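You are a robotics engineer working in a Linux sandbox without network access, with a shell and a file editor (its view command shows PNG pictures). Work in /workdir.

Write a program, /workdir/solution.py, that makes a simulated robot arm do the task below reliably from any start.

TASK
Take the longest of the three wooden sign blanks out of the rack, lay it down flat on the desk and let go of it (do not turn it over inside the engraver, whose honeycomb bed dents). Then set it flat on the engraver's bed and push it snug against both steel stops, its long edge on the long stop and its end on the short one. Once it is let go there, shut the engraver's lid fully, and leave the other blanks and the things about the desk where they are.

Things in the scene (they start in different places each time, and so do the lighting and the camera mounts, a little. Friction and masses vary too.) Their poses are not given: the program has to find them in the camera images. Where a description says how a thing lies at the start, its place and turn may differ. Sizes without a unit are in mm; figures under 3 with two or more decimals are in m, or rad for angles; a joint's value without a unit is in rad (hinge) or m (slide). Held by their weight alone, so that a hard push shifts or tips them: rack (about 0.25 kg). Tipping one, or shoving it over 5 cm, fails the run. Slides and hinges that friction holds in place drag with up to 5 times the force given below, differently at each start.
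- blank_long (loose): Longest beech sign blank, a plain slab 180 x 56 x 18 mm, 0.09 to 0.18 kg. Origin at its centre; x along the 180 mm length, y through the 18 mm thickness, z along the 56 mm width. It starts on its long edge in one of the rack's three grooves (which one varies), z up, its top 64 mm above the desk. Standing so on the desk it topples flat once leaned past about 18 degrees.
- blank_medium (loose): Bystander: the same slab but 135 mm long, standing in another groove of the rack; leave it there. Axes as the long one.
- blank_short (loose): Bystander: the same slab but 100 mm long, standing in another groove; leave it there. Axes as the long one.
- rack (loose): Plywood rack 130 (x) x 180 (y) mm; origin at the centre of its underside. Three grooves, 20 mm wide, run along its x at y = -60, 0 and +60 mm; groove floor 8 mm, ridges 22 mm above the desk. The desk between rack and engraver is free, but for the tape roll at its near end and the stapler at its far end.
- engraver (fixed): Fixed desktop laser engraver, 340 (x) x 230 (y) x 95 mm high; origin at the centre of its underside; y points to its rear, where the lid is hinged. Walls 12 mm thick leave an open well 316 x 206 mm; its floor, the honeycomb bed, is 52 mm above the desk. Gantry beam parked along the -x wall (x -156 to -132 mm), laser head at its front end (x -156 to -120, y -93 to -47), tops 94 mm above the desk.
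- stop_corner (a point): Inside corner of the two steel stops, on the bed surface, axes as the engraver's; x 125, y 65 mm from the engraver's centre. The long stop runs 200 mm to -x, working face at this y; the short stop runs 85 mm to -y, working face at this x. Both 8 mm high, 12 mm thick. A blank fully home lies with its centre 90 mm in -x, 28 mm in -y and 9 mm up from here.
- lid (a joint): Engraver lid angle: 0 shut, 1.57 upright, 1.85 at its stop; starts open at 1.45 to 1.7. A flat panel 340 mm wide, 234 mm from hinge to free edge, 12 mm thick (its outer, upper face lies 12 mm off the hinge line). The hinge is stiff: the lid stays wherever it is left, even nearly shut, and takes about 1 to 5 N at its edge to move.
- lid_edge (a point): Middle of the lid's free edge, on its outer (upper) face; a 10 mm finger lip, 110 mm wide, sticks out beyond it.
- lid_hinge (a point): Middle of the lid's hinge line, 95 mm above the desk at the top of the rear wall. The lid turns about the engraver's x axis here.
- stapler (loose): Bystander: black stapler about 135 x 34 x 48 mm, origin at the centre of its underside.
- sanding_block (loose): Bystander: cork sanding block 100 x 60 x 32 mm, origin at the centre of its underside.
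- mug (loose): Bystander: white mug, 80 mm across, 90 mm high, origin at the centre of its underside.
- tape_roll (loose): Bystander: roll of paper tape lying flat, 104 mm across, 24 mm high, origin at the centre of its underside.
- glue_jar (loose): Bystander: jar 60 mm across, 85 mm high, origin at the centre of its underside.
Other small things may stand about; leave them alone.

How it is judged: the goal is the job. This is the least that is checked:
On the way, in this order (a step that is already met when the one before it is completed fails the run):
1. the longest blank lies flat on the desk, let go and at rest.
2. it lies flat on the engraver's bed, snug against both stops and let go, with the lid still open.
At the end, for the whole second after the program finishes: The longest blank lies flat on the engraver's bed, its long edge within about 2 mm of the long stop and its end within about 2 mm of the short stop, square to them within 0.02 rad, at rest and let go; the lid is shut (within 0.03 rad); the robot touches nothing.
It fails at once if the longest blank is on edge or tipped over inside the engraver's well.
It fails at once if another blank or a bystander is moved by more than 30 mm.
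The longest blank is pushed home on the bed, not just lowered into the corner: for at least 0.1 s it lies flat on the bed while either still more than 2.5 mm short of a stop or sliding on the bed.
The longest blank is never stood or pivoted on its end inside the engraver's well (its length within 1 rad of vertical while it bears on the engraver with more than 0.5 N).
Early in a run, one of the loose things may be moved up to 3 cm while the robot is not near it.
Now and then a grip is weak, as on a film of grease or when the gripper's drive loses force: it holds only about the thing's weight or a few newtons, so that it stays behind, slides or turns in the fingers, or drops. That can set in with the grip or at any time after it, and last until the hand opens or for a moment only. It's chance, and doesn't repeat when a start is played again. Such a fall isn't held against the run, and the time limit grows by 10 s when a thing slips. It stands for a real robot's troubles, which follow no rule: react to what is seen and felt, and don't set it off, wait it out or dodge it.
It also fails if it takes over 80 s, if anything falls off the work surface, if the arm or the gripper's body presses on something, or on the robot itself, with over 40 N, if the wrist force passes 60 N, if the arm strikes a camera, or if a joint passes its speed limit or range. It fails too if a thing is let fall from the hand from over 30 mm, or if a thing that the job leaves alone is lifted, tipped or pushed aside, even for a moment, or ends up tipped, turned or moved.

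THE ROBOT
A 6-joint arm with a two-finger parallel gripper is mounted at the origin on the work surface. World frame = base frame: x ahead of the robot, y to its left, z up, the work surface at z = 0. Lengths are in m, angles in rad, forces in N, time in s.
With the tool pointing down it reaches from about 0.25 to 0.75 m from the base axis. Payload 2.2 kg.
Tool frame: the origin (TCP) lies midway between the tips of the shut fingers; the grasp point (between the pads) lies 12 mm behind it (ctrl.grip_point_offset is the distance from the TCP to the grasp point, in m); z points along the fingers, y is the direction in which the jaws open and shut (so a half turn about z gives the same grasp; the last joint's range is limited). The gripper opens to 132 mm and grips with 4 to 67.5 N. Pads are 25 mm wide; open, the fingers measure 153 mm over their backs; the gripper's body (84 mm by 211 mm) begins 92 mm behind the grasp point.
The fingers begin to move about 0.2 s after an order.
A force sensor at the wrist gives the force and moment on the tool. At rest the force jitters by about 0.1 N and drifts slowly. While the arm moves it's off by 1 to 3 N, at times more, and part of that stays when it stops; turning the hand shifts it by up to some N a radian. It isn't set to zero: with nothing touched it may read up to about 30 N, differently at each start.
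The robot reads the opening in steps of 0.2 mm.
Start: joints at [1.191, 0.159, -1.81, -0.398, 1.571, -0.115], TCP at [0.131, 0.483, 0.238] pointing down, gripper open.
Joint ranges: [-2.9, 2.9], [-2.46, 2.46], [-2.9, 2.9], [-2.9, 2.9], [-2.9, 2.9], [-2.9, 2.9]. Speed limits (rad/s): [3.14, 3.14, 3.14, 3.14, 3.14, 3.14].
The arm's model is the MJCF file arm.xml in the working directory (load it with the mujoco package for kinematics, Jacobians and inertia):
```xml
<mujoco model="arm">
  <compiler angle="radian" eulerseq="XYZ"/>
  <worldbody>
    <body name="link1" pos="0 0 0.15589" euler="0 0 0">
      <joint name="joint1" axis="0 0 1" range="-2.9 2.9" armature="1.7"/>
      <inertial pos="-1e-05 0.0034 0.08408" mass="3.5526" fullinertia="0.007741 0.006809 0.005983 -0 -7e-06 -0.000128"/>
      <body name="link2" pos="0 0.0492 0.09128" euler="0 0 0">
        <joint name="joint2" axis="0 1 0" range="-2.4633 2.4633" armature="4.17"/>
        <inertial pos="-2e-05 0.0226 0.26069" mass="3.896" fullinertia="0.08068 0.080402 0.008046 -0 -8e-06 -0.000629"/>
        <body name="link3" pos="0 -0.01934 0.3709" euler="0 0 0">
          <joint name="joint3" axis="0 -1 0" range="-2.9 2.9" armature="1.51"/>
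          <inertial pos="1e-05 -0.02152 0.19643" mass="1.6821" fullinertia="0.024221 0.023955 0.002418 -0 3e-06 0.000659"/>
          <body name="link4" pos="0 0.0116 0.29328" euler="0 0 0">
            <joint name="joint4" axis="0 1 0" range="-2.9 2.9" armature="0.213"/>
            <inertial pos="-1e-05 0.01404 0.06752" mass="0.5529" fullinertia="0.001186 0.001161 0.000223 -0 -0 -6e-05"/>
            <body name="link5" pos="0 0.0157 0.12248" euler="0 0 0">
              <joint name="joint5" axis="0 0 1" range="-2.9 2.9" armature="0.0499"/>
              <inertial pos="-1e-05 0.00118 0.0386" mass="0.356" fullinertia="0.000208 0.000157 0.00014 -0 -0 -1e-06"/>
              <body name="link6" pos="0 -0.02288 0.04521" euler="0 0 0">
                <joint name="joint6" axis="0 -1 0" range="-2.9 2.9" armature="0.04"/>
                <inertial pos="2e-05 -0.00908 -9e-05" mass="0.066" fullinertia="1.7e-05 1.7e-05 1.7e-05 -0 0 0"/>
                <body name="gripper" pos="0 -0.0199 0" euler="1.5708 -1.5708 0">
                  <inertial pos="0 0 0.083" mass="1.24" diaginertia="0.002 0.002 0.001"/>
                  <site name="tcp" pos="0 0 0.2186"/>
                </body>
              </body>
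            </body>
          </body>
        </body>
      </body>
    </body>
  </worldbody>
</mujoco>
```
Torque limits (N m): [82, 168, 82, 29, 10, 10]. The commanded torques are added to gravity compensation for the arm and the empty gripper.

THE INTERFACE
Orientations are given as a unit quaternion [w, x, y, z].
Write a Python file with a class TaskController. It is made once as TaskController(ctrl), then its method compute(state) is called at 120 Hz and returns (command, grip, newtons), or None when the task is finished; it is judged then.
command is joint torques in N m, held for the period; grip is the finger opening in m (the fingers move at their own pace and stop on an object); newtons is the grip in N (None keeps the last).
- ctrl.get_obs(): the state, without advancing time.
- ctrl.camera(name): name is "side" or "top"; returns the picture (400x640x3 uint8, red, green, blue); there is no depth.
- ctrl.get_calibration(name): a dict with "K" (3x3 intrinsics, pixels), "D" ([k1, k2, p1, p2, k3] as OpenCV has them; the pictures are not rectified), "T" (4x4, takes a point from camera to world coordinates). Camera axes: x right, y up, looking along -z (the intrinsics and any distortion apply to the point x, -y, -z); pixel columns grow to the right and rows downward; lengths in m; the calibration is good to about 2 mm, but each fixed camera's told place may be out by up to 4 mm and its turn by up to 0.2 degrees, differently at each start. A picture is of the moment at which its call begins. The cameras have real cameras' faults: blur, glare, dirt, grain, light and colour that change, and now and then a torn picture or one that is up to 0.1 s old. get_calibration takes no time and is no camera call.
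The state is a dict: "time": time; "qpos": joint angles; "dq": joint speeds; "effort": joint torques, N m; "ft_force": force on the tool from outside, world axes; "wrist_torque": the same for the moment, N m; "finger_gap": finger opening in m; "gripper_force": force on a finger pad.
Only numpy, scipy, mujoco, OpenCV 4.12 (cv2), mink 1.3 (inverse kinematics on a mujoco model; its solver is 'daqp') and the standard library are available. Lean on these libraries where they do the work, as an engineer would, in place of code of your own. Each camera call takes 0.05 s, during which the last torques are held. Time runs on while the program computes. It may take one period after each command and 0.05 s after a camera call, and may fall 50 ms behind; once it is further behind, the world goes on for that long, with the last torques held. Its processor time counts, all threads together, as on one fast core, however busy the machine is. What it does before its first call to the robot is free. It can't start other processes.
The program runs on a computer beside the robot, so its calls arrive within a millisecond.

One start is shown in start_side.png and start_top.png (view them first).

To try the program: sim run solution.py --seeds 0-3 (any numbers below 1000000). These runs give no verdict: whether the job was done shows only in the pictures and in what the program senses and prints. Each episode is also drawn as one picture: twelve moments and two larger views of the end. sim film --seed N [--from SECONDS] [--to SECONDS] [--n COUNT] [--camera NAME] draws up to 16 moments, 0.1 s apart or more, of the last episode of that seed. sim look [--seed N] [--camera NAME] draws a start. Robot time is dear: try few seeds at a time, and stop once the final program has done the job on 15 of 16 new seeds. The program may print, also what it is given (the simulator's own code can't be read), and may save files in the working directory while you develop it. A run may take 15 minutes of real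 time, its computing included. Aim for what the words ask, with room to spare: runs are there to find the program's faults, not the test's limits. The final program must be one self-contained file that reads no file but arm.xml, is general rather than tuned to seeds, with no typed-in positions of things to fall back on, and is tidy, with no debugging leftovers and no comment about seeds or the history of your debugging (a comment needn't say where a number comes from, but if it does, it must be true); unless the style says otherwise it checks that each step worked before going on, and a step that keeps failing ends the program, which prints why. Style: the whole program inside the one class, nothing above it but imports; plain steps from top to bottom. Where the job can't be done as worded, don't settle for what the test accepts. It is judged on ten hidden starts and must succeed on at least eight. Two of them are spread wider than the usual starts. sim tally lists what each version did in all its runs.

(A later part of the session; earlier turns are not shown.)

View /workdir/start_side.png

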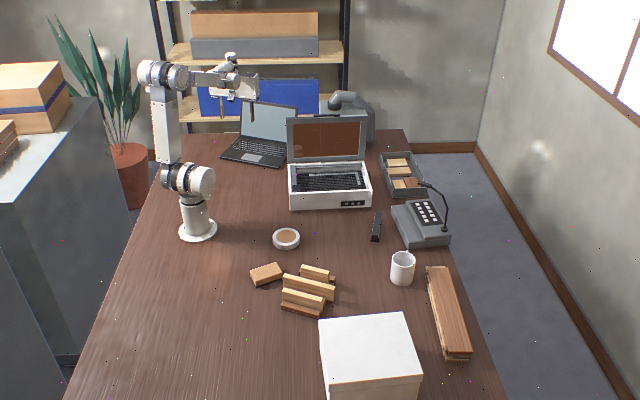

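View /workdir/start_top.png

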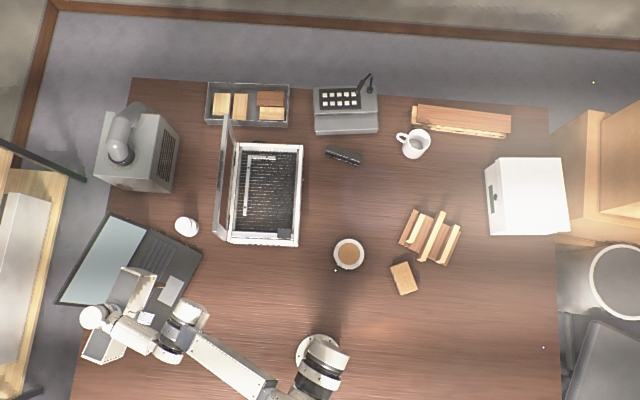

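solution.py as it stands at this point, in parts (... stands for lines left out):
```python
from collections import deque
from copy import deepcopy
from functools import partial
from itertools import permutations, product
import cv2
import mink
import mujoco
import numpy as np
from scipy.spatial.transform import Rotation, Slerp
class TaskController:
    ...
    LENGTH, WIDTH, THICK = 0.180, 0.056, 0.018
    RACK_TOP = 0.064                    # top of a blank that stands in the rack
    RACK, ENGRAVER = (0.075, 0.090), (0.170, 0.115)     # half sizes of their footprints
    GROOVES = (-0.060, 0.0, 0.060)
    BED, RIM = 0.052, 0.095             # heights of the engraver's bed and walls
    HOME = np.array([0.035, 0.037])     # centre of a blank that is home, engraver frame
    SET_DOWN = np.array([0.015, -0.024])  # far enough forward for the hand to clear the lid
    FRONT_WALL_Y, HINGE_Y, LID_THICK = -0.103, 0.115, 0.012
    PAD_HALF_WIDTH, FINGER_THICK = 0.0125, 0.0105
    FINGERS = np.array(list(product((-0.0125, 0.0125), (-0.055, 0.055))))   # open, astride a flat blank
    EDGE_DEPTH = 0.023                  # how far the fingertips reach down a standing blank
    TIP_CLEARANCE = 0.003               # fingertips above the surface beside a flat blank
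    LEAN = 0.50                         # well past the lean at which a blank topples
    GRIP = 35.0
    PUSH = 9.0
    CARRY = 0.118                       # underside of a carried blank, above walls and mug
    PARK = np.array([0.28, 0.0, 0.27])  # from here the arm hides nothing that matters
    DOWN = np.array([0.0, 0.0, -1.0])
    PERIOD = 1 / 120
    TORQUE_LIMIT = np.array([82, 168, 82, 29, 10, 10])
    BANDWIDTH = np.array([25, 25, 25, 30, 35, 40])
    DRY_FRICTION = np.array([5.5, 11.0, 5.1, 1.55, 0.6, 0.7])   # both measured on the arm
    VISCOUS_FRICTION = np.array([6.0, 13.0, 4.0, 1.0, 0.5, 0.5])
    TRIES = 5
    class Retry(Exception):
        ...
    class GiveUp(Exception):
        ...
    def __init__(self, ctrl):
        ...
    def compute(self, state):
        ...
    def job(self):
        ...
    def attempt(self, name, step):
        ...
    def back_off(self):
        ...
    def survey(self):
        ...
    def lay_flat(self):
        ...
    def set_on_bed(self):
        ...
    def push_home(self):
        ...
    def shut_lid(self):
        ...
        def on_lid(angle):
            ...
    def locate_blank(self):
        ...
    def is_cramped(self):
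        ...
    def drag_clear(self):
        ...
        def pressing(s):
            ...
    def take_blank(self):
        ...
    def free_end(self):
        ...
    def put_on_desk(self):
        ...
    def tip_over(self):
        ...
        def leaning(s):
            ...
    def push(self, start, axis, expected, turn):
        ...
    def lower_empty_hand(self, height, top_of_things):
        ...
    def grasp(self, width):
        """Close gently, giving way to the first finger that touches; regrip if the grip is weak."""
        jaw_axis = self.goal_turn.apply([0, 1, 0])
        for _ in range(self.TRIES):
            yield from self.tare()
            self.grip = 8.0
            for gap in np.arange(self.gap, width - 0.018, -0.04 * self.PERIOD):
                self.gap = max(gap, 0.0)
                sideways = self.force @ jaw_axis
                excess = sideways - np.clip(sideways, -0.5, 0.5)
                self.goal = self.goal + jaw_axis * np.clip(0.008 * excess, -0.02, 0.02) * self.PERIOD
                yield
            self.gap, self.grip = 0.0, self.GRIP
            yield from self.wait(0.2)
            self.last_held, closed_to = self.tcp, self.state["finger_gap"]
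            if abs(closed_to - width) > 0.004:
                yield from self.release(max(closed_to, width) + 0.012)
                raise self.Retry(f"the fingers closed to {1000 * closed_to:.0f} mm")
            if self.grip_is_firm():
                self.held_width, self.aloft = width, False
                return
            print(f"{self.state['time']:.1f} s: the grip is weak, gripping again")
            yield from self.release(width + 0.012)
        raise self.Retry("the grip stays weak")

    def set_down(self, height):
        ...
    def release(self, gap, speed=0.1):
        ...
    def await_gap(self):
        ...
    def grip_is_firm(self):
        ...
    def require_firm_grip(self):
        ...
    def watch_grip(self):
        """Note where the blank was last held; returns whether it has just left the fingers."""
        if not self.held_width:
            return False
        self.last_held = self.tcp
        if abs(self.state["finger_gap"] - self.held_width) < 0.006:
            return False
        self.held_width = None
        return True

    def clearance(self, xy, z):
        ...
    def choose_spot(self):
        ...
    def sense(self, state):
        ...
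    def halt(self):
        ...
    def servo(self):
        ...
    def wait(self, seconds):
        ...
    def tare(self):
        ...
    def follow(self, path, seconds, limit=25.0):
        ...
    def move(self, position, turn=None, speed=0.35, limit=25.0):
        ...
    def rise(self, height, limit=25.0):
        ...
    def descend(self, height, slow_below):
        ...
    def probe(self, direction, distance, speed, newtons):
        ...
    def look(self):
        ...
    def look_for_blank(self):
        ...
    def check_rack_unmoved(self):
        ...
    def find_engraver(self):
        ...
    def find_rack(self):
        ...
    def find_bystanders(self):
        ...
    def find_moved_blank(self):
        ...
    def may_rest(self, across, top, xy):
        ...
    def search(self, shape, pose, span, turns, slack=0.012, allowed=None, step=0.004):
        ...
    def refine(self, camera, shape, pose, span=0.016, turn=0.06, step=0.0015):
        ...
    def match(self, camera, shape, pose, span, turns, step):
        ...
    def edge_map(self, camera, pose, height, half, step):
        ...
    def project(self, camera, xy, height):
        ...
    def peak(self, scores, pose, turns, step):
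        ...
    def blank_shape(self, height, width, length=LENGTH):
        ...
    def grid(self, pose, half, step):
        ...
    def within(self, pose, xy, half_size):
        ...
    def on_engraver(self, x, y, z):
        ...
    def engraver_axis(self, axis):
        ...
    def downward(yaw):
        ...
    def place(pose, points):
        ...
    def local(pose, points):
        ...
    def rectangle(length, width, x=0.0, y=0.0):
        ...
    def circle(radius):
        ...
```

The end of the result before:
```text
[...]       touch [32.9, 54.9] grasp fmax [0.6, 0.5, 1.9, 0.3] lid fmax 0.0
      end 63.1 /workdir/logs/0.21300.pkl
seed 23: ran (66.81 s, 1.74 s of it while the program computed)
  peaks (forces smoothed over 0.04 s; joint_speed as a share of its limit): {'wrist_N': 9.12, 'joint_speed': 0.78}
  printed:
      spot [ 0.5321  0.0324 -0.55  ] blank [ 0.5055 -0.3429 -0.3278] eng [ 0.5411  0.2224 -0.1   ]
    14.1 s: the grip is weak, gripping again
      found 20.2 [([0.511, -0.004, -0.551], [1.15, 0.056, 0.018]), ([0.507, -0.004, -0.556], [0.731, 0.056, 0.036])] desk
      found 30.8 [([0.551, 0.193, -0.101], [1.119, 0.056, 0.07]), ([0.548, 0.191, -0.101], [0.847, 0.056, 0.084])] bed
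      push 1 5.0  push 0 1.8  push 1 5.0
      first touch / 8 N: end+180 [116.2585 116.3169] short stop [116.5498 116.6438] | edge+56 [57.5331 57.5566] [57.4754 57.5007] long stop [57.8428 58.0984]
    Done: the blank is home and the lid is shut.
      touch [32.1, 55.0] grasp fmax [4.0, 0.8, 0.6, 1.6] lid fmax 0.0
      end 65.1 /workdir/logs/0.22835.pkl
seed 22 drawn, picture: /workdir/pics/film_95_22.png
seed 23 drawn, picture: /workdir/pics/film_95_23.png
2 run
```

```bash
cd /workdir; python3 - <<'E'
s=open('solution.py').read()
def rep(a,b):
    global s
    assert s.count(a)==1,a
    s=s.replace(a,b)
rep("if abs(closed_to - width) > 0.004:","if not width - 0.004 < closed_to < width + 0.010:   # a leaning blank rights itself when lifted")
rep('if abs(self.state["finger_gap"] - self.held_width) < 0.006:','if self.state["finger_gap"] > self.held_width - 0.006:')
open('solution.py','w').write(s)
E
cat solution.py dev/wrap.py dev/perch2.py > dev/perch_run2.py; sim run dev/perch_run2.py --seeds 13 | cut -c1-220; cat -n solution.py | sed -n 1,420p
```

```bash
cd /workdir; cat -n solution.py | sed -n '420,$p'
```

```text
seed 13: ran (31.32 s, 1.53 s of it while the program computed)
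  peaks (forces smoothed over 0.04 s; joint_speed as a share of its limit): {'wrist_N': 11.51, 'joint_speed': 0.71}
  printed:
      spot [ 0.5508  0.0378 -0.06  ] blank [ 0.5388 -0.2854  0.1602] eng [ 0.5528  0.2381 -0.06  ]
    10.5 s, trying to lay the blank flat on the desk: staged
      found 12.2 [([0.536, -0.262, 0.164], [0.99, 0.018, 0.078]), ([0.536, -0.249, 0.164], [0.64, 0.056, 0.053])] elsewhere
      found 29.1 [([0.547, 0.001, -0.061], [1.178, 0.056, 0.018]), ([0.539, 0.002, -0.061], [0.907, 0.056, 0.053])] desk
    Done: the blank is home and the lid is shut.
      touch [38.1] grasp fmax [1.0, 0.9, 0.4] lid fmax 0.0
      end 29.9 /workdir/logs/0.24056.pkl
seed 13 drawn, picture: /workdir/pics/film_96_13.png
1 run
     1	from collections import deque
     2	from copy import deepcopy
     3	from functools import partial
     4	from itertools import permutations, product
     5	
     6	import cv2
     7	import mink
     8	import mujoco
     9	import numpy as np
    10	from scipy.spatial.transform import Rotation, Slerp
    11	
    12	
    13	class TaskController:
    14	    """Moves the longest sign blank from its rack to the engraver's stops and shuts the lid.
    15	
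    16	    The steps are generators: each `yield` lets one control period pass.
    17	    A pose on the desk is (x, y, yaw). A shape is a list of (height, polygons): the
    18	    outlines of a thing's level faces, which show brighter than what is around them.
    19	    """
    20	
    21	    LENGTH, WIDTH, THICK = 0.180, 0.056, 0.018
    22	    RACK_TOP = 0.064                    # top of a blank that stands in the rack
    23	    RACK, ENGRAVER = (0.075, 0.090), (0.170, 0.115)     # half sizes of their footprints
    24	    GROOVES = (-0.060, 0.0, 0.060)
    25	    BED, RIM = 0.052, 0.095             # heights of the engraver's bed and walls
    26	    HOME = np.array([0.035, 0.037])     # centre of a blank that is home, engraver frame
    27	    SET_DOWN = np.array([0.015, -0.024])  # far enough forward for the hand to clear the lid
    28	    FRONT_WALL_Y, HINGE_Y, LID_THICK = -0.103, 0.115, 0.012
    29	
    30	    PAD_HALF_WIDTH, FINGER_THICK = 0.0125, 0.0105
    31	    FINGERS = np.array(list(product((-0.0125, 0.0125), (-0.055, 0.055))))   # open, astride a flat blank
    32	    EDGE_DEPTH = 0.023                  # how far the fingertips reach down a standing blank
    33	    TIP_CLEARANCE = 0.003               # fingertips above the surface beside a flat blank
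    34	    LEAN = 0.50                         # well past the lean at which a blank topples
    35	    GRIP = 35.0
    36	    PUSH = 9.0
    37	    CARRY = 0.118                       # underside of a carried blank, above walls and mug
    38	    PARK = np.array([0.28, 0.0, 0.27])  # from here the arm hides nothing that matters
    39	    DOWN = np.array([0.0, 0.0, -1.0])
    40	
    41	    PERIOD = 1 / 120
    42	    TORQUE_LIMIT = np.array([82, 168, 82, 29, 10, 10])
    43	    BANDWIDTH = np.array([25, 25, 25, 30, 35, 40])
    44	    DRY_FRICTION = np.array([5.5, 11.0, 5.1, 1.55, 0.6, 0.7])   # both measured on the arm
    45	    VISCOUS_FRICTION = np.array([6.0, 13.0, 4.0, 1.0, 0.5, 0.5])
    46	    TRIES = 5
    47	
    48	    class Retry(Exception):
    49	        """One try at a step went wrong; the step may be tried again."""
    50	
    51	    class GiveUp(Exception):
    52	        """The job cannot go on."""
    53	
    54	    def __init__(self, ctrl):
    55	        cv2.setNumThreads(1)
    56	        self.ctrl = ctrl
    57	        self.model = mujoco.MjModel.from_xml_path("arm.xml")
    58	        self.model.opt.gravity[:] = 0   # the robot compensates gravity itself
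    59	        self.data = mujoco.MjData(self.model)
    60	        self.ik = mink.Configuration(self.model)
    61	        self.ik_task = mink.FrameTask("tcp", "site", position_cost=1.0, orientation_cost=0.3)
    62	        self.ik_limits = [mink.ConfigurationLimit(self.model),
    63	                          mink.VelocityLimit(self.model, {f"joint{i}": 2.4 for i in range(1, 7)})]
    64	        self.calibration = {name: deepcopy(ctrl.get_calibration(name)) for name in ("top", "side")}
    65	        self.forces = deque(maxlen=8)
    66	        self.force_zero = np.zeros(3)
    67	        self.gap, self.grip = 0.132, self.GRIP
    68	        self.braked = False         # no torque: joint friction holds the arm while it looks
    69	        self.blank = None           # pose of the long blank, while it is known
    70	        self.held_width = None      # size of the blank between the fingers, while it is held
    71	        self.aloft = False          # whether the held blank is off its support
    72	        self.last_held = None       # where the hand last had the blank
    73	        self.steps = self.job()
    74	
    75	    def compute(self, state):
    76	        self.sense(state)
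    77	        try:
    78	            next(self.steps)
    79	        except StopIteration:
    80	            return None
    81	        except self.GiveUp as reason:
    82	            print(f"Stopping: {reason}")
    83	            return None
    84	        return self.servo(), self.gap, self.grip
    85	
    86	    # ------------------------------------------------------------------ the job
    87	
    88	    def job(self):
    89	        self.halt()
    90	        yield from self.tare()
    91	        yield from self.attempt("find the engraver", self.survey)
    92	        yield from self.attempt("lay the blank flat on the desk", self.lay_flat)
    93	        yield from self.attempt("set the blank on the bed", self.set_on_bed)
    94	        yield from self.attempt("push the blank home", self.push_home)
    95	        yield from self.attempt("shut the lid", self.shut_lid)
    96	        print("Done: the blank is home and the lid is shut.")
    97	
    98	    def attempt(self, name, step):
    99	        for earlier_tries in range(self.TRIES):
   100	            try:
   101	                if earlier_tries:
   102	                    yield from self.back_off()
   103	                yield from step()
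   104	                return
   105	            except self.Retry as reason:
   106	                print(f"{self.state['time']:.1f} s, trying to {name}: {reason}")
   107	        raise self.GiveUp(f"could not {name} in {self.TRIES} tries")
   108	
   109	    def back_off(self):
   110	        """Put down whatever is still in the hand, and rise clear."""
   111	        self.blank = None
   112	        yield from self.wait(0.15)
   113	        self.watch_grip()
   114	        if self.held_width and self.aloft:
   115	            yield from self.rise(self.CARRY, limit=50.0)
   116	            yield from self.put_on_desk()
   117	        elif self.held_width:
   118	            yield from self.probe(self.DOWN, 0.014, 0.02, 4.0)
   119	            yield from self.release(self.held_width + 0.012)
   120	        yield from self.rise(self.CARRY + 0.03, limit=50.0)
   121	
   122	    def survey(self):
   123	        yield from self.look()
   124	        self.find_engraver()
   125	
   126	    def lay_flat(self):
   127	        if self.blank is None:
   128	            yield from self.locate_blank()
   129	        if self.resting != "desk":
   130	            yield from self.take_blank()
   131	            yield from self.put_on_desk()
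   132	            if self.across == self.THICK:
   133	                yield from self.tip_over()
   134	            yield from self.move(self.goal + [0, 0, 0.12], self.downward(self.spot[2]))
   135	            yield from self.locate_blank()
   136	        if self.resting != "desk":
   137	            raise self.Retry("the blank is not lying flat on the desk")
   138	
   139	    def set_on_bed(self):
   140	        if self.blank is None:
   141	            yield from self.locate_blank()
   142	        if self.resting == "elsewhere":
   143	            yield from self.lay_flat()
   144	        if self.resting != "bed":
   145	            yield from self.take_blank()
   146	            self.require_firm_grip()
   147	            yield from self.move(self.on_engraver(*self.SET_DOWN, self.goal[2]), self.downward(self.engraver[2]))
   148	            yield from self.set_down(self.BED + self.TIP_CLEARANCE)
   149	            yield from self.release(self.WIDTH + 0.014)
   150	            yield from self.rise(self.RIM + 0.03)
   151	            yield from self.locate_blank()
   152	        if self.resting != "bed":
   153	            raise self.Retry("the blank is not lying square on the bed")
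   154	
   155	    def push_home(self):
   156	        """Push to the long stop, along it to the short stop, and square up on the long stop."""
   157	        if self.blank is None:
   158	            yield from self.set_on_bed()
   159	        x, y = self.local(self.engraver, self.blank[:2])
   160	        front = self.WIDTH / 2 + self.PAD_HALF_WIDTH
   161	        end = self.LENGTH / 2 + self.FINGER_THICK
   162	        square = self.downward(self.engraver[2] + np.pi / 2)
   163	        clear_of_lid = Rotation.from_rotvec(self.engraver_axis(0) * 0.12) * square
   164	        self.gap = 0.0
   165	        leeway = min(0.014 + 0.015 * abs(self.blank[2] - self.engraver[2]),
   166	                     (y - front - self.PAD_HALF_WIDTH - self.FRONT_WALL_Y) / 2)
   167	        first = yield from self.push([x, y - front - leeway], 1, self.HOME[1] - front, square)
   168	        yield from self.push([x - end - 0.016, self.HOME[1]], 0, self.HOME[0] - end, clear_of_lid)
   169	        second = yield from self.push([self.HOME[0], first - 0.010], 1, self.HOME[1] - front, square)
   170	        if abs(second - first) > 0.0015:
   171	            raise self.Retry("the blank did not meet the long stop at the same place twice")
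   172	
   173	    def shut_lid(self):
   174	        """Reach behind the lid, sweep it down with the shut fingers and press it on the rim."""
   175	        radius, x, widest, nearly_shut, over_lid = 0.208, -0.085, 1.92, 0.05, 0.375
   176	        turn = self.downward(self.engraver[2] + np.pi / 2)
   177	
   178	        def on_lid(angle):
   179	            y = self.HINGE_Y - radius * np.cos(angle) + self.LID_THICK * np.sin(angle)
   180	            z = self.RIM + radius * np.sin(angle) + self.LID_THICK * np.cos(angle)
   181	            return self.on_engraver(x, y + self.PAD_HALF_WIDTH, z)
   182	
   183	        self.gap = 0.0
   184	        yield from self.rise(self.RIM + 0.03)
   185	        yield from self.move(self.on_engraver(x, -0.06, over_lid), turn)
   186	        yield from self.move([*on_lid(widest)[:2], over_lid])
   187	        yield from self.move(on_lid(widest))
   188	        yield from self.tare()
   189	        yield from self.follow(lambda s: (on_lid(widest + s * (nearly_shut - widest)), turn), 4.0, limit=45.0)
   190	        yield from self.probe(self.DOWN, 0.004, 0.015, 40.0)
   191	        hinge_drag = max(self.force[2], 0.0)
   192	        pressed = yield from self.probe(self.DOWN, 0.015, 0.010, min(hinge_drag + 10.0, 42.0))
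   193	        angle = (self.tcp[2] - self.RIM - self.LID_THICK) / radius
   194	        yield from self.rise(self.RIM + 0.08, limit=55.0)
   195	        yield from self.wait(0.2)
   196	        if not pressed or abs(angle) > 0.015:
   197	            raise self.Retry(f"the lid was left at {angle:.3f} rad")
   198	
   199	    # ------------------------------------------------------------------ handling
   200	
   201	    def locate_blank(self):
   202	        """Look for the blank; if it has fallen where the fingers have no room, draw it clear."""
   203	        yield from self.look_for_blank()
   204	        if self.is_cramped():
   205	            yield from self.drag_clear()
   206	            yield from self.look_for_blank()
   207	            if self.is_cramped():
   208	                raise self.Retry("there is no room for the fingers beside the blank")
   209	
   210	    def is_cramped(self):
   211	        if self.resting in ("bed", "askew"):
   212	            x, y = self.local(self.engraver, self.blank[:2])
   213	            too_near_wall = y < self.SET_DOWN[1] - 0.009
   214	            too_near_lid = self.resting == "askew" and y > self.SET_DOWN[1] + 0.014
   215	            off_short_stop = x > self.HOME[0] - 0.006 and y < 0.0
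   216	            return too_near_wall or too_near_lid or off_short_stop
   217	        lies_low = self.across == self.WIDTH and self.top < self.RACK_TOP
   218	        return lies_low and self.clearance(self.place(self.blank, self.FINGERS), 0.0).min() < 0.003
   219	
   220	    def drag_clear(self):
   221	        """Press the shut fingertips on the lying blank and slide it to where it has more room."""
   222	        if self.resting in ("bed", "askew"):
   223	            shift = self.place(self.engraver, self.SET_DOWN + [0, 0.008]) - self.blank[:2]
   224	            lowest = self.BED + self.THICK - 0.003
   225	        else:
   226	            outline = self.place(self.blank, np.vstack([self.FINGERS, self.rectangle(self.LENGTH, self.WIDTH)]))
   227	            shift = max(self.circle(0.05), key=lambda s: np.minimum(self.clearance(outline + s, 0.0), 0.025).sum())
   228	            lowest = self.THICK - 0.003
   229	        self.gap = 0.0
   230	        yield from self.move([*self.blank[:2], self.RIM + 0.03], self.downward(self.engraver[2] + np.pi / 2))
   231	        yield from self.await_gap()
   232	        if not (yield from self.descend(lowest + 0.007, self.RIM + 0.005)):
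   233	            yield from self.probe(self.DOWN, 0.007, 0.012, 6.0)
   234	        start, height = self.goal[:2].copy(), self.goal[2]
   235	
   236	        def pressing(s):
   237	            nonlocal height
   238	            height = max(height - 0.0012 * (10.0 - self.force[2]) * self.PERIOD, lowest)
   239	            return np.append(start + s * shift, height), self.goal_turn
   240	
   241	        yield from self.follow(pressing, 2.0, limit=40.0)
   242	        self.last_held = self.tcp
   243	        yield from self.rise(self.RIM + 0.03, limit=50.0)
   244	
   245	    def take_blank(self):
   246	        """Grip the blank from above across its upper face, and lift it to carrying height."""
   247	        standing = self.across == self.THICK
   248	        depth = self.EDGE_DEPTH if standing else self.THICK - self.TIP_CLEARANCE
   249	        self.off_centre, play = 0.0, 0.020 if self.resting == "askew" else 0.032
   250	        if standing and self.top > self.RACK_TOP:       # fallen on a ridge of the rack, perhaps leaning
   251	            self.off_centre, play, depth = self.free_end(), 0.046, 0.018
   252	        self.gap = self.across + play
   253	        over = [*self.place(self.blank, [self.off_centre, 0]), max(self.top + 0.07, self.CARRY)]
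   254	        yield from self.move(over, self.downward(self.blank[2]))
   255	        if self.last_held is None:
   256	            yield from self.check_rack_unmoved()
   257	        yield from self.lower_empty_hand(self.top - depth, self.RIM if self.resting == "askew" else self.top)
   258	        yield from self.grasp(self.across)
   259	        yield from self.move(self.goal + [0, 0, 0.012], limit=12.0)
   260	        self.require_firm_grip()
   261	        self.aloft = True
   262	        yield from self.rise(self.CARRY + (self.WIDTH if standing else self.THICK) - depth)
   263	
   264	    def free_end(self):
   265	        """The place along the blank that lies past the end of its nearest neighbour."""
   266	        pose, length = min(self.other_blanks, key=lambda other: np.linalg.norm(other[0][:2] - self.blank[:2]))
   267	        along = self.local(self.blank, pose[:2])[0]
   268	        return -np.copysign(np.clip(length / 2 - abs(along) + 0.022, 0.0, 0.082), along)
   269	
   270	    def put_on_desk(self):
   271	        """Set the held blank on the chosen spot and let go; the fingers end astride its middle."""
   272	        height = self.WIDTH - self.EDGE_DEPTH if self.across == self.THICK else self.TIP_CLEARANCE
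   273	        over = [*self.place(self.spot, [self.off_centre, 0]), self.goal[2]]
   274	        yield from self.move(over, self.downward(self.spot[2]), speed=0.22)
   275	        yield from self.set_down(height)
   276	        yield from self.release(self.across + 0.010)
   277	        yield from self.move([*self.spot[:2], height], speed=0.06)
   278	
   279	    def tip_over(self):
   280	        """Grip the standing blank afresh, lean it over, and let it sink on the opening finger."""
   281	        yield from self.grasp(self.THICK)
   282	        along = np.array([np.cos(self.spot[2]), np.sin(self.spot[2]), 0])
   283	        outward = np.cross(along, [0, 0, 1])
   284	        start, upright = self.goal.copy(), self.goal_turn
   285	        edge = start * [1, 1, 0] + outward * self.THICK / 2
   286	
   287	        def leaning(s):
   288	            lean = Rotation.from_rotvec(along * self.LEAN * s)
   289	            just_off_desk = [0, 0, 0.0015 * np.sin(np.pi * s ** 0.5) + 0.0005 * s]
   290	            return edge + lean.apply(start - edge) + just_off_desk, lean * upright
   291	
   292	        yield from self.follow(leaning, 1.1)
   293	        yield from self.release(0.092, speed=0.07)
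   294	        yield from self.move(self.goal + outward * 0.02, speed=0.04)
   295	        yield from self.wait(0.2)
   296	
   297	    def push(self, start, axis, expected, turn):
   298	        """Push along an engraver axis until the blank stops; returns where the fingers ended."""
   299	        direction = self.engraver_axis(axis)
   300	        over = self.BED + self.THICK + 0.014 if self.goal[2] < self.RIM else self.RIM + 0.03
   301	        yield from self.rise(over)
   302	        yield from self.move(self.on_engraver(*start, over), turn)
   303	        yield from self.lower_empty_hand(self.BED + self.TIP_CLEARANCE + 0.001, self.RIM)
   304	        yield from self.tare()
   305	        stopped = yield from self.probe(direction, expected - start[axis] - 0.012, 0.05, self.PUSH)
   306	        if not stopped:
   307	            stopped = yield from self.probe(direction, 0.028, 0.02, self.PUSH)
   308	        yield from self.wait(0.15)
   309	        reached = self.local(self.engraver, self.tcp[:2])[axis]
   310	        yield from self.move(self.goal - direction * 0.007, limit=45.0)
   311	        if not stopped or abs(reached - expected) > 0.013:
   312	            raise self.Retry(f"a push ended {1000 * (reached - expected):.0f} mm from the stop")
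   313	        return reached
   314	
   315	    def lower_empty_hand(self, height, top_of_things):
   316	        yield from self.await_gap()
   317	        if (yield from self.descend(height, top_of_things + 0.005)):
   318	            self.halt()
   319	            raise self.Retry("the fingers came down on something")
   320	
   321	    def grasp(self, width):
   322	        """Close gently, giving way to the first finger that touches; regrip if the grip is weak."""
   323	        jaw_axis = self.goal_turn.apply([0, 1, 0])
   324	        for _ in range(self.TRIES):
   325	            yield from self.tare()
   326	            self.grip = 8.0
   327	            for gap in np.arange(self.gap, width - 0.018, -0.04 * self.PERIOD):
   328	                self.gap = max(gap, 0.0)
   329	                sideways = self.force @ jaw_axis
   330	                excess = sideways - np.clip(sideways, -0.5, 0.5)
   331	                self.goal = self.goal + jaw_axis * np.clip(0.008 * excess, -0.02, 0.02) * self.PERIOD
   332	                yield
   333	            self.gap, self.grip = 0.0, self.GRIP
   334	            yield from self.wait(0.2)
   335	            self.last_held, closed_to = self.tcp, self.state["finger_gap"]
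   336	            if not width - 0.004 < closed_to < width + 0.010:   # a leaning blank rights itself when lifted
   337	                yield from self.release(max(closed_to, width) + 0.012)
   338	                raise self.Retry(f"the fingers closed to {1000 * closed_to:.0f} mm")
   339	            if self.grip_is_firm():
   340	                self.held_width, self.aloft = width, False
   341	                return
   342	            print(f"{self.state['time']:.1f} s: the grip is weak, gripping again")
   343	            yield from self.release(width + 0.012)
   344	        raise self.Retry("the grip stays weak")
   345	
   346	    def set_down(self, height):
   347	        """Lower the blank until it touches; `height` is where the hand should then be."""
   348	        touched = yield from self.descend(height + 0.003, height + 0.025)
   349	        if not touched and not (yield from self.probe(self.DOWN, 0.025, 0.012, 4.0)):
   350	            raise self.Retry("the blank touched nothing where it should have")
   351	        self.aloft = False
   352	
   353	    def release(self, gap, speed=0.1):
   354	        self.held_width = None
   355	        self.gap = self.state["finger_gap"]
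   356	        while self.gap < gap:
   357	            self.gap = min(self.gap + speed * self.PERIOD, gap)
   358	            yield
   359	        yield from self.await_gap()
   360	
   361	    def await_gap(self):
   362	        deadline = self.state["time"] + 2.0
   363	        while abs(self.state["finger_gap"] - self.gap) > 0.002:
   364	            if self.state["time"] > deadline:
   365	                raise self.Retry("the fingers do not reach their opening")
   366	            yield
   367	
   368	    def grip_is_firm(self):
   369	        return self.state["gripper_force"] > 0.6 * self.GRIP
   370	
   371	    def require_firm_grip(self):
   372	        if not self.grip_is_firm():
   373	            raise self.Retry("the grip has gone weak")
   374	
   375	    def watch_grip(self):
   376	        """Note where the blank was last held; returns whether it has just left the fingers."""
   377	        if not self.held_width:
   378	            return False
   379	        self.last_held = self.tcp
   380	        if self.state["finger_gap"] > self.held_width - 0.006:
   381	            return False
   382	        self.held_width = None
   383	        return True
   384	
   385	    def clearance(self, xy, z):
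   386	        """Distance of points from the nearest thing on the desk."""
   387	        nearest = np.inf
   388	        for pose, half_size, rounding, height in self.obstacles:
   389	            outside = np.maximum(np.abs(self.local(pose, xy)) - half_size, 0)
   390	            nearest = np.minimum(nearest, np.maximum(np.linalg.norm(outside, axis=-1) - rounding, z - height))
   391	        return nearest
   392	
   393	    def choose_spot(self):
   394	        """The pose in front of the engraver with most room for standing and tipping the blank."""
   395	        c, s = np.cos(self.LEAN), np.sin(self.LEAN)
   396	        blank = [(x, y, 0.0) for x in np.linspace(-0.09, 0.09, 9) for y in (0.009, -0.028, -0.065)]
   397	        fingers = [(x, y, 0.0) for x in (-0.013, 0.013) for y in (0.04, -0.095)]
   398	        body = [(x, y * c - z * s - out, y * s + z * c) for x in (-0.042, 0, 0.042) for out in (0.0, 0.03)
   399	                for y, z in ((-0.106, 0.137), (-0.106, 0.18), (-0.05, 0.137), (0.106, 0.137))]
   400	        points = np.array(blank + fingers + body)
   401	        offsets = np.array(list(product(np.arange(-0.12, 0.121, 0.01), np.arange(-0.30, -0.15, 0.01))))
   402	        centres = self.place(self.engraver, offsets)
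   403	        choices = []
   404	        for turn in np.arange(-0.6, 0.61, 0.15):
   405	            yaw = self.engraver[2] + turn
   406	            swept = centres[:, None] + self.place([0, 0, yaw], points[:, :2])
   407	            room = np.minimum(self.clearance(swept, points[:, 2]).min(axis=1), 0.035)
   408	            merit = room - 0.01 * abs(turn) - 0.03 * np.linalg.norm(offsets - [0, -0.22], axis=1)
   409	            i = merit.argmax()
   410	            choices.append((merit[i], room[i], np.append(centres[i], yaw)))
   411	        _, room, spot = max(choices, key=lambda choice: choice[0])
   412	        if room < 0.005:
   413	            raise self.Retry("there is no room on the desk to lay the blank down")
   414	        return spot
   415	
   416	    # ------------------------------------------------------------------ motion
   417	
   418	    def sense(self, state):
   419	        self.state = state
   420	        self.data.qpos[:], self.data.qvel[:] = state["qpos"], state["dq"]
```

```text
   420	        self.data.qpos[:], self.data.qvel[:] = state["qpos"], state["dq"]
   421	        mujoco.mj_forward(self.model, self.data)
   422	        self.tcp = self.data.site("tcp").xpos.copy()
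   423	        self.forces.append(np.array(state["ft_force"]))
   424	        self.force = np.mean(list(self.forces)[-2:], axis=0) - self.force_zero
   425	
   426	    def halt(self):
   427	        """Make the hand's present pose the goal."""
   428	        self.goal = self.tcp.copy()
   429	        self.goal_turn = Rotation.from_matrix(self.data.site("tcp").xmat.reshape(3, 3))
   430	        self.ik.update(self.state["qpos"])
   431	        self.speed, self.integral = np.zeros(6), np.zeros(6)
   432	
   433	    def servo(self):
   434	        """Joint torques that track (goal, goal_turn): inverse kinematics, then computed torque."""
   435	        if self.braked:
   436	            return np.zeros(6)
   437	        error = self.ik.q - self.state["qpos"]
   438	        self.ik_task.set_target(mink.SE3.from_rotation_and_translation(
   439	            mink.SO3(self.goal_turn.as_quat(scalar_first=True)), self.goal))
   440	        speed = mink.solve_ik(self.ik, [self.ik_task], self.PERIOD, "daqp", damping=1e-6, limits=self.ik_limits)
   441	        self.ik.integrate_inplace(speed, self.PERIOD)
   442	        acceleration = np.clip((speed - self.speed) / self.PERIOD, -12, 12)
   443	        acceleration += self.BANDWIDTH ** 2 * error + 1.7 * self.BANDWIDTH * (self.speed - self.state["dq"])
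   444	        self.speed = speed
   445	        torque = np.zeros(6)
   446	        mujoco.mj_mulM(self.model, self.data, torque, acceleration)
   447	        friction = 0.85 * self.DRY_FRICTION * np.tanh((speed + 5 * error) / 0.01) + self.VISCOUS_FRICTION * speed
   448	        bound = 0.5 * self.DRY_FRICTION
   449	        self.integral = np.clip(self.integral + 1000 * self.DRY_FRICTION * error * self.PERIOD, -bound, bound)
   450	        torque += self.data.qfrc_bias + friction + self.integral
   451	        return np.clip(torque, -self.TORQUE_LIMIT, self.TORQUE_LIMIT)
   452	
   453	    def wait(self, seconds):
   454	        for _ in range(round(seconds / self.PERIOD)):
   455	            yield
   456	
   457	    def tare(self):
   458	        yield from self.wait(0.15)
   459	        self.force_zero = np.mean(self.forces, axis=0)
   460	        self.force = np.zeros(3)
   461	
   462	    def follow(self, path, seconds, limit=25.0):
   463	        """Track path(s), s from 0 to 1, with a minimum-jerk profile; stop on an unplanned force."""
   464	        slipped = False
   465	        for t in np.linspace(0, 1, int(seconds / self.PERIOD) + 1)[1:]:
   466	            self.goal, self.goal_turn = path(min(t ** 3 * (10 - 15 * t + 6 * t * t), 1.0))
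   467	            yield
   468	            slipped |= self.watch_grip()
   469	            if np.linalg.norm(self.force) > limit:
   470	                self.halt()
   471	                raise self.Retry(f"the hand met {np.linalg.norm(self.force):.0f} N on its way")
   472	        if slipped:
   473	            raise self.Retry("the blank slipped out of the fingers")
   474	
   475	    def move(self, position, turn=None, speed=0.35, limit=25.0):
   476	        start, shift = self.goal.copy(), np.array(position) - self.goal
   477	        turn = self.goal_turn if turn is None else turn
   478	        turning = Slerp([0, 1], Rotation.concatenate([self.goal_turn, turn]))
   479	        distance, angle = np.linalg.norm(shift), (turn * self.goal_turn.inv()).magnitude()
   480	        briskness = 0.22 if self.held_width else 0.32
   481	        seconds = max(distance / speed, np.sqrt(distance / briskness), angle, np.sqrt(angle / 1.5), 0.1)
   482	        yield from self.follow(lambda s: (start + s * shift, turning(s)), seconds, limit)
   483	
   484	    def rise(self, height, limit=25.0):
   485	        if height > self.goal[2] + 0.001:
   486	            yield from self.move([*self.goal[:2], height], limit=limit)
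   487	
   488	    def descend(self, height, slow_below):
   489	        """Go down to `height`, slowly where something may be met; returns whether it was."""
   490	        yield from self.tare()
   491	        return ((yield from self.probe(self.DOWN, self.goal[2] - slow_below, 0.12, 7.0))
   492	                or (yield from self.probe(self.DOWN, self.goal[2] - height, 0.04, 5.0)))
   493	
   494	    def probe(self, direction, distance, speed, newtons):
   495	        """Advance until the hand meets `newtons` of resistance; returns whether it did."""
   496	        travelled, pace = 0.0, 0.0
   497	        while travelled < distance:
   498	            if -self.force @ direction > newtons:
   499	                return True
   500	            pace = min(pace + 0.5 * self.PERIOD, speed, 0.005 + np.sqrt(0.6 * (distance - travelled)))
   501	            travelled += pace * self.PERIOD
   502	            self.goal = self.goal + direction * pace * self.PERIOD
   503	            yield
   504	            if self.watch_grip():
   505	                raise self.Retry("the blank slipped out of the fingers")
   506	        return False
   507	
   508	    # ------------------------------------------------------------------ vision
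   509	
   510	    def look(self):
   511	        """Bring the arm to rest and take the median of three pictures with each camera."""
   512	        yield from self.wait(0.1)
   513	        self.braked = True
   514	        yield
   515	        self.colour = {name: np.float32(np.median([self.ctrl.camera(name) for _ in range(3)], axis=0))
   516	                       for name in self.calibration}
   517	        self.pictures = {name: rgb @ np.float32([0.2, 0.5, 0.3]) for name, rgb in self.colour.items()}
   518	        self.braked = False
   519	
   520	    def look_for_blank(self):
   521	        """Sets `blank`, the height `top` and width `across` of its upper face, and `resting`."""
   522	        yield from self.move(self.PARK, self.downward(0.0))
   523	        yield from self.look()
   524	        if self.last_held is None:
   525	            self.find_rack()
   526	            self.find_bystanders()
   527	            self.spot = self.choose_spot()
   528	        else:
   529	            self.find_moved_blank()
   530	
   531	    def check_rack_unmoved(self):
   532	        """The side camera sees under the hovering hand whether the blank is still where it was."""
   533	        yield from self.look()
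   534	        reach = 20
   535	        before = self.blank_in_side[reach + 42:-reach - 42, reach:-reach]
   536	        now = self.edge_map("side", self.blank, self.RACK_TOP, 75, 0.002)[42:-42]
   537	        scores = cv2.matchTemplate(now, before, cv2.TM_CCORR_NORMED)
   538	        if np.abs(np.array(cv2.minMaxLoc(scores)[3]) - reach).max() > 1:
   539	            raise self.Retry("the blank has been moved since it was seen")
   540	
   541	    def find_engraver(self):
   542	        stops = np.array([[-75, 65], [125, 65], [125, -20], [137, -20], [137, 77], [-75, 77]]) / 1000
   543	        shape = [(self.BED + 0.008, [stops]),
   544	                 (self.RIM, [self.rectangle(0.340, 0.230), self.rectangle(0.316, 0.206)])]
   545	        rough, _ = self.search(shape, np.array([0.5, 0, 0]), 0.45, np.arange(-0.8, 0.8, 0.05))
   546	        self.engraver, score = self.refine("top", shape[:1], rough)
   547	        if score < 0.6:
   548	            raise self.Retry("the steel stops cannot be seen")
   549	        in_side, score = self.refine("side", shape, self.engraver, span=0.024)
   550	        if score > 0.4:     # make the cameras agree, trusting the nearer, steeper one more
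   551	            apart = in_side[:2] - self.engraver[:2]
   552	            self.calibration["top"]["T"][:2, 3] += 0.3 * apart
   553	            self.calibration["side"]["T"][:2, 3] -= 0.7 * apart
   554	            self.engraver[:2] += 0.3 * apart
   555	
   556	    def find_rack(self):
   557	        """Find three parallel blank tops, then the order of lengths that fits them best."""
   558	        lengths = (self.LENGTH, 0.135, 0.100)
   559	        shape = [(self.RACK_TOP, [self.rectangle(lengths[1], self.THICK, 0, y) for y in self.GROOVES])]
   560	        rough, score = self.search(shape, np.array([0.45, 0, 0]), 0.5, np.arange(-np.pi / 2, np.pi / 2, 0.075))
   561	        fit, found, racks = np.zeros((3, 3)), {}, {}
   562	        for camera in self.pictures:
   563	            racks[camera], _ = self.refine(camera, shape, rough)
   564	            for g, k in product(range(3), range(3)):
   565	                groove = np.append(self.place(racks[camera], [0, self.GROOVES[g]]), racks[camera][2])
   566	                scores = self.match(camera, self.blank_shape(self.RACK_TOP, self.THICK, lengths[k]), groove, 0.04, [0.0], 0.002)
   567	                middle = scores.shape[1] // 2
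   568	                scores[:, :middle - 1] = scores[:, middle + 2:] = -1
   569	                found[camera, g, k], quality = self.peak(scores, groove, [0.0], 0.002)
   570	                fit[g, k] += quality * (lengths[k] + self.THICK)
   571	        ranking = sorted(((fit[range(3), order].sum(), order) for order in permutations(range(3))), reverse=True)
   572	        total, order = ranking[0]
   573	        g = order.index(0)
   574	        if score < 0.5 or total - max(t for t, other in ranking if other[g] != 0) < 0.02:
   575	            raise self.Retry("the longest blank cannot be told from the others")
   576	        self.rack = racks["top"]
   577	        self.blank = 0.6 * found["top", g, 0] + 0.4 * found["side", g, 0]
   578	        self.groove = self.blank
   579	        self.other_blanks = [(found["top", i, k], lengths[k]) for i, k in enumerate(order) if k]
   580	        self.top, self.across, self.resting = self.RACK_TOP, self.THICK, "elsewhere"
   581	        self.blank_in_side = self.edge_map("side", self.blank, self.RACK_TOP, 75, 0.002)
   582	
   583	    def find_bystanders(self):
   584	        """List the things around the free desk as (pose, half size, rounding, height)."""
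   585	        between = np.append(self.place(self.engraver, [0, -0.30]), self.engraver[2])
   586	        tape, _ = self.search([(0.024, [self.circle(0.052), self.circle(0.038)])], between, 0.3, [0.0])
   587	        mug, _ = self.search([(0.090, [self.circle(0.040), self.circle(0.034)])], between, 0.35, [0.0])
   588	        block, _ = self.search([(0.032, [self.rectangle(0.100, 0.060)])], self.rack, 0.36, np.arange(0, np.pi, 0.15),
   589	                               allowed=lambda xy: ~self.within(self.rack, xy, self.RACK))
   590	        for name, rgb in self.colour.items():   # the stapler is less red than the desk
   591	            red = np.uint8(np.clip(cv2.blur(rgb @ np.float32([1, -0.3, -0.3]), (3, 3)), 0, 255))
   592	            self.pictures[name] = -np.float32(np.minimum(red, cv2.medianBlur(red, 41)))
   593	        far_end = np.append(self.place(between, [0.12, 0]), between[2])
   594	        stapler, _ = self.search([(0.024, [self.rectangle(0.140, 0.042)])], far_end, 0.16, np.arange(0, np.pi, 0.15))
   595	        self.obstacles = [(self.engraver, self.ENGRAVER, 0.0, self.RIM),
   596	                          (self.rack, self.RACK, 0.0, self.RACK_TOP),
   597	                          (tape, [0, 0], 0.052, 0.024),
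   598	                          (mug, [0, 0], 0.070, 0.090),
   599	                          (stapler, [0.070, 0.022], 0.0, 0.048),
   600	                          (block, [0.050, 0.030], 0.0, 0.032)]
   601	
   602	    def find_moved_blank(self):
   603	        """Find the blank near where the hand last had it, trying each way it may have come to rest."""
   604	        turns = np.arange(-np.pi / 2, np.pi / 2, 0.075)
   605	        around = np.append(self.last_held[:2], 0.0)
   606	        ways = [(self.WIDTH, top) for top in (self.THICK, 0.036, 0.053, self.BED + self.THICK, 0.084, 0.098, 0.113)]
   607	        ways += [(self.THICK, top) for top in (self.WIDTH, self.RACK_TOP, 0.078)]
   608	        found = []
   609	        for across, top in ways:
   610	            shape = self.blank_shape(top, across)
   611	            rough, score = self.search(shape, around, 0.16, turns, 0.004, partial(self.may_rest, across, top))
   612	            if score > 0:
   613	                pose, in_top = self.refine("top", shape, rough, span=0.006)
   614	                _, in_side = self.refine("side", shape, pose, span=0.0045, turn=0.02)
   615	                found.append((0.6 * in_top + 0.4 * in_side, pose, across, top))
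   616	        self.found = sorted(found, key=lambda f: -f[0])
   617	        score, pose, across, top = max(found, key=lambda way: way[0])
   618	        if score < 0.68:
   619	            raise self.Retry("the blank cannot be seen")
   620	        self.blank, self.across, self.top = pose, across, top
   621	        if top == self.THICK:
   622	            self.resting = "desk"
   623	        elif top == self.BED + self.THICK and self.within(self.engraver, pose[:2], self.ENGRAVER):
   624	            self.resting = "bed" if abs(pose[2] - self.engraver[2]) < 0.35 else "askew"
   625	        else:
   626	            self.resting = "elsewhere"
   627	
   628	    def may_rest(self, across, top, xy):
   629	        """Where the blank's centre can be, given the width and height of its upper face."""
   630	        in_engraver = self.within(self.engraver, xy, self.ENGRAVER)
   631	        on_rack = self.within(self.rack, xy, self.RACK)
   632	        if across == self.WIDTH:
   633	            return (~in_engraver | (top >= self.BED + self.THICK)) & (~on_rack | (top > self.THICK))
   634	        if top == self.RACK_TOP:
   635	            return self.within(self.groove, xy, [0.05, 0.007])
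   636	        return ~in_engraver & (~on_rack | (top > self.RACK_TOP))
   637	
   638	    def search(self, shape, pose, span, turns, slack=0.012, allowed=None, step=0.004):
   639	        """Best pose of a shape in both cameras, which may disagree by `slack`."""
   640	        top = self.match("top", shape, pose, span, turns, step)
   641	        side = self.match("side", shape, pose, span, turns, step)
   642	        window = np.ones((2 * round(slack / step) + 1,) * 2, np.uint8)
   643	        scores = 0.6 * top + 0.4 * np.array([cv2.dilate(layer, window) for layer in side])
   644	        if allowed:
   645	            scores *= allowed(self.grid(pose, round(span / step), step))
   646	        return self.peak(scores, pose, turns, step)
   647	
   648	    def refine(self, camera, shape, pose, span=0.016, turn=0.06, step=0.0015):
   649	        turns = np.linspace(-turn, turn, 13)
   650	        return self.peak(self.match(camera, shape, pose, span, turns, step), pose, turns, step)
   651	
   652	    def match(self, camera, shape, pose, span, turns, step):
   653	        """Score every turn and shift of a shape about a pose: near 1 if its whole outline shows."""
   654	        reach = round(span / step)
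   655	        scores = np.zeros((len(turns), 2 * reach + 1, 2 * reach + 1), np.float32)
   656	        outline = 0.0
   657	        for height, polygons in shape:
   658	            half = int(max(np.linalg.norm(p, axis=1).max() for p in polygons) / step) + 2
   659	            size = 2 * half + 1
   660	            edges = self.edge_map(camera, pose, height, half + reach, step)
   661	            outline += sum(cv2.arcLength(np.float32(p), True) for p in polygons) / step
   662	            for i, turn in enumerate(turns):
   663	                corners = [(self.place([0, 0, turn], p) / step + half) * 4 + 1.5 for p in polygons]
   664	                mask = cv2.fillPoly(np.zeros((4 * size, 4 * size), np.uint8),
   665	                                    [np.int32(np.round(16 * c)) for c in corners], 255, shift=4)
   666	                mask = np.float32(cv2.resize(mask, (size, size), interpolation=cv2.INTER_AREA)) / 255
   667	                scores[i] += cv2.matchTemplate(edges, mask, cv2.TM_CCORR)
   668	        return scores / outline
   669	
   670	    def edge_map(self, camera, pose, height, half, step):
   671	        """Plan view of a level plane; its sum over an area is the inward brightening at the outline.
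   672	
   673	        The gradient is scaled by the contrast around it, so glare and dim light matter little.
   674	        """
   675	        pixels = self.project(camera, self.grid(pose, half, step), height)
   676	        plan = cv2.remap(self.pictures[camera], pixels, None, cv2.INTER_LINEAR, borderMode=cv2.BORDER_REPLICATE)
   677	        plan = cv2.GaussianBlur(plan, (0, 0), 0.0015 / step)
   678	        gx, gy = cv2.Sobel(plan, -1, 1, 0), cv2.Sobel(plan, -1, 0, 1)
   679	        size = cv2.magnitude(gx, gy)
   680	        near, wide = max(int(0.007 / step) | 1, 3), int(0.05 / step) | 1
   681	        contrast = cv2.magnitude(cv2.blur(size, (near, near)), cv2.blur(size, (wide, wide)) + 3000 * step)
   682	        return -(cv2.Sobel(gx / contrast, -1, 1, 0) + cv2.Sobel(gy / contrast, -1, 0, 1)) / 8
   683	
   684	    def project(self, camera, xy, height):
   685	        """Pixels of points on a level plane; on large grids this is far quicker than cv2.projectPoints."""
   686	        K, (k1, k2, p1, p2, k3), T = (self.calibration[camera][key] for key in "KDT")
   687	        seen = (np.dstack([xy, np.full(xy.shape[:2], height)]) - T[:3, 3]) @ T[:3, :3]
   688	        x, y = -seen[..., 0] / seen[..., 2], seen[..., 1] / seen[..., 2]
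   689	        r2 = x * x + y * y
   690	        radial = 1 + r2 * (k1 + r2 * (k2 + r2 * k3))
   691	        u = x * radial + 2 * p1 * x * y + p2 * (r2 + 2 * x * x)
   692	        v = y * radial + 2 * p2 * x * y + p1 * (r2 + 2 * y * y)
   693	        return np.float32(np.dstack([K[0, 0] * u + K[0, 2], K[1, 1] * v + K[1, 2]]))
   694	
   695	    def peak(self, scores, pose, turns, step):
   696	        i, row, column = np.unravel_index(scores.argmax(), scores.shape)
   697	        shift = (np.array([column, row]) - scores.shape[1] // 2) * step
   698	        return np.append(self.place(pose, shift), pose[2] + turns[i]), float(scores.max())
   699	
   700	    # ------------------------------------------------------------------ geometry
   701	
   702	    def blank_shape(self, height, width, length=LENGTH):
   703	        return [(height, [self.rectangle(length, width)])]
   704	
   705	    def grid(self, pose, half, step):
   706	        axis = np.arange(-half, half + 1) * step
   707	        return self.place(pose, np.stack(np.meshgrid(axis, axis), axis=-1))
   708	
   709	    def within(self, pose, xy, half_size):
   710	        return np.all(np.abs(self.local(pose, xy)) < half_size, axis=-1)
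   711	
   712	    def on_engraver(self, x, y, z):
   713	        return np.append(self.place(self.engraver, [x, y]), z)
   714	
   715	    def engraver_axis(self, axis):
   716	        return Rotation.from_euler("z", self.engraver[2]).as_matrix()[:, axis]
   717	
   718	    @staticmethod
   719	    def downward(yaw):
   720	        """The hand pointing down, its jaws opening square to the direction `yaw`."""
   721	        return Rotation.from_euler("xz", [np.pi, yaw])
   722	
   723	    @staticmethod
   724	    def place(pose, points):
   725	        c, s = np.cos(pose[2]), np.sin(pose[2])
   726	        return np.asarray(points) @ np.array([[c, s], [-s, c]]) + pose[:2]
   727	
   728	    @staticmethod
   729	    def local(pose, points):
   730	        c, s = np.cos(pose[2]), np.sin(pose[2])
   731	        return (np.asarray(points) - pose[:2]) @ np.array([[c, -s], [s, c]])
   732	
   733	    @staticmethod
   734	    def rectangle(length, width, x=0.0, y=0.0):
   735	        return np.array([[-1, -1], [1, -1], [1, 1], [-1, 1]]) * [length / 2, width / 2] + [x, y]
   736	
   737	    @staticmethod
   738	    def circle(radius):
   739	        angles = np.linspace(0, 2 * np.pi, 32, endpoint=False)
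   740	        return radius * np.c_[np.cos(angles), np.sin(angles)]
```

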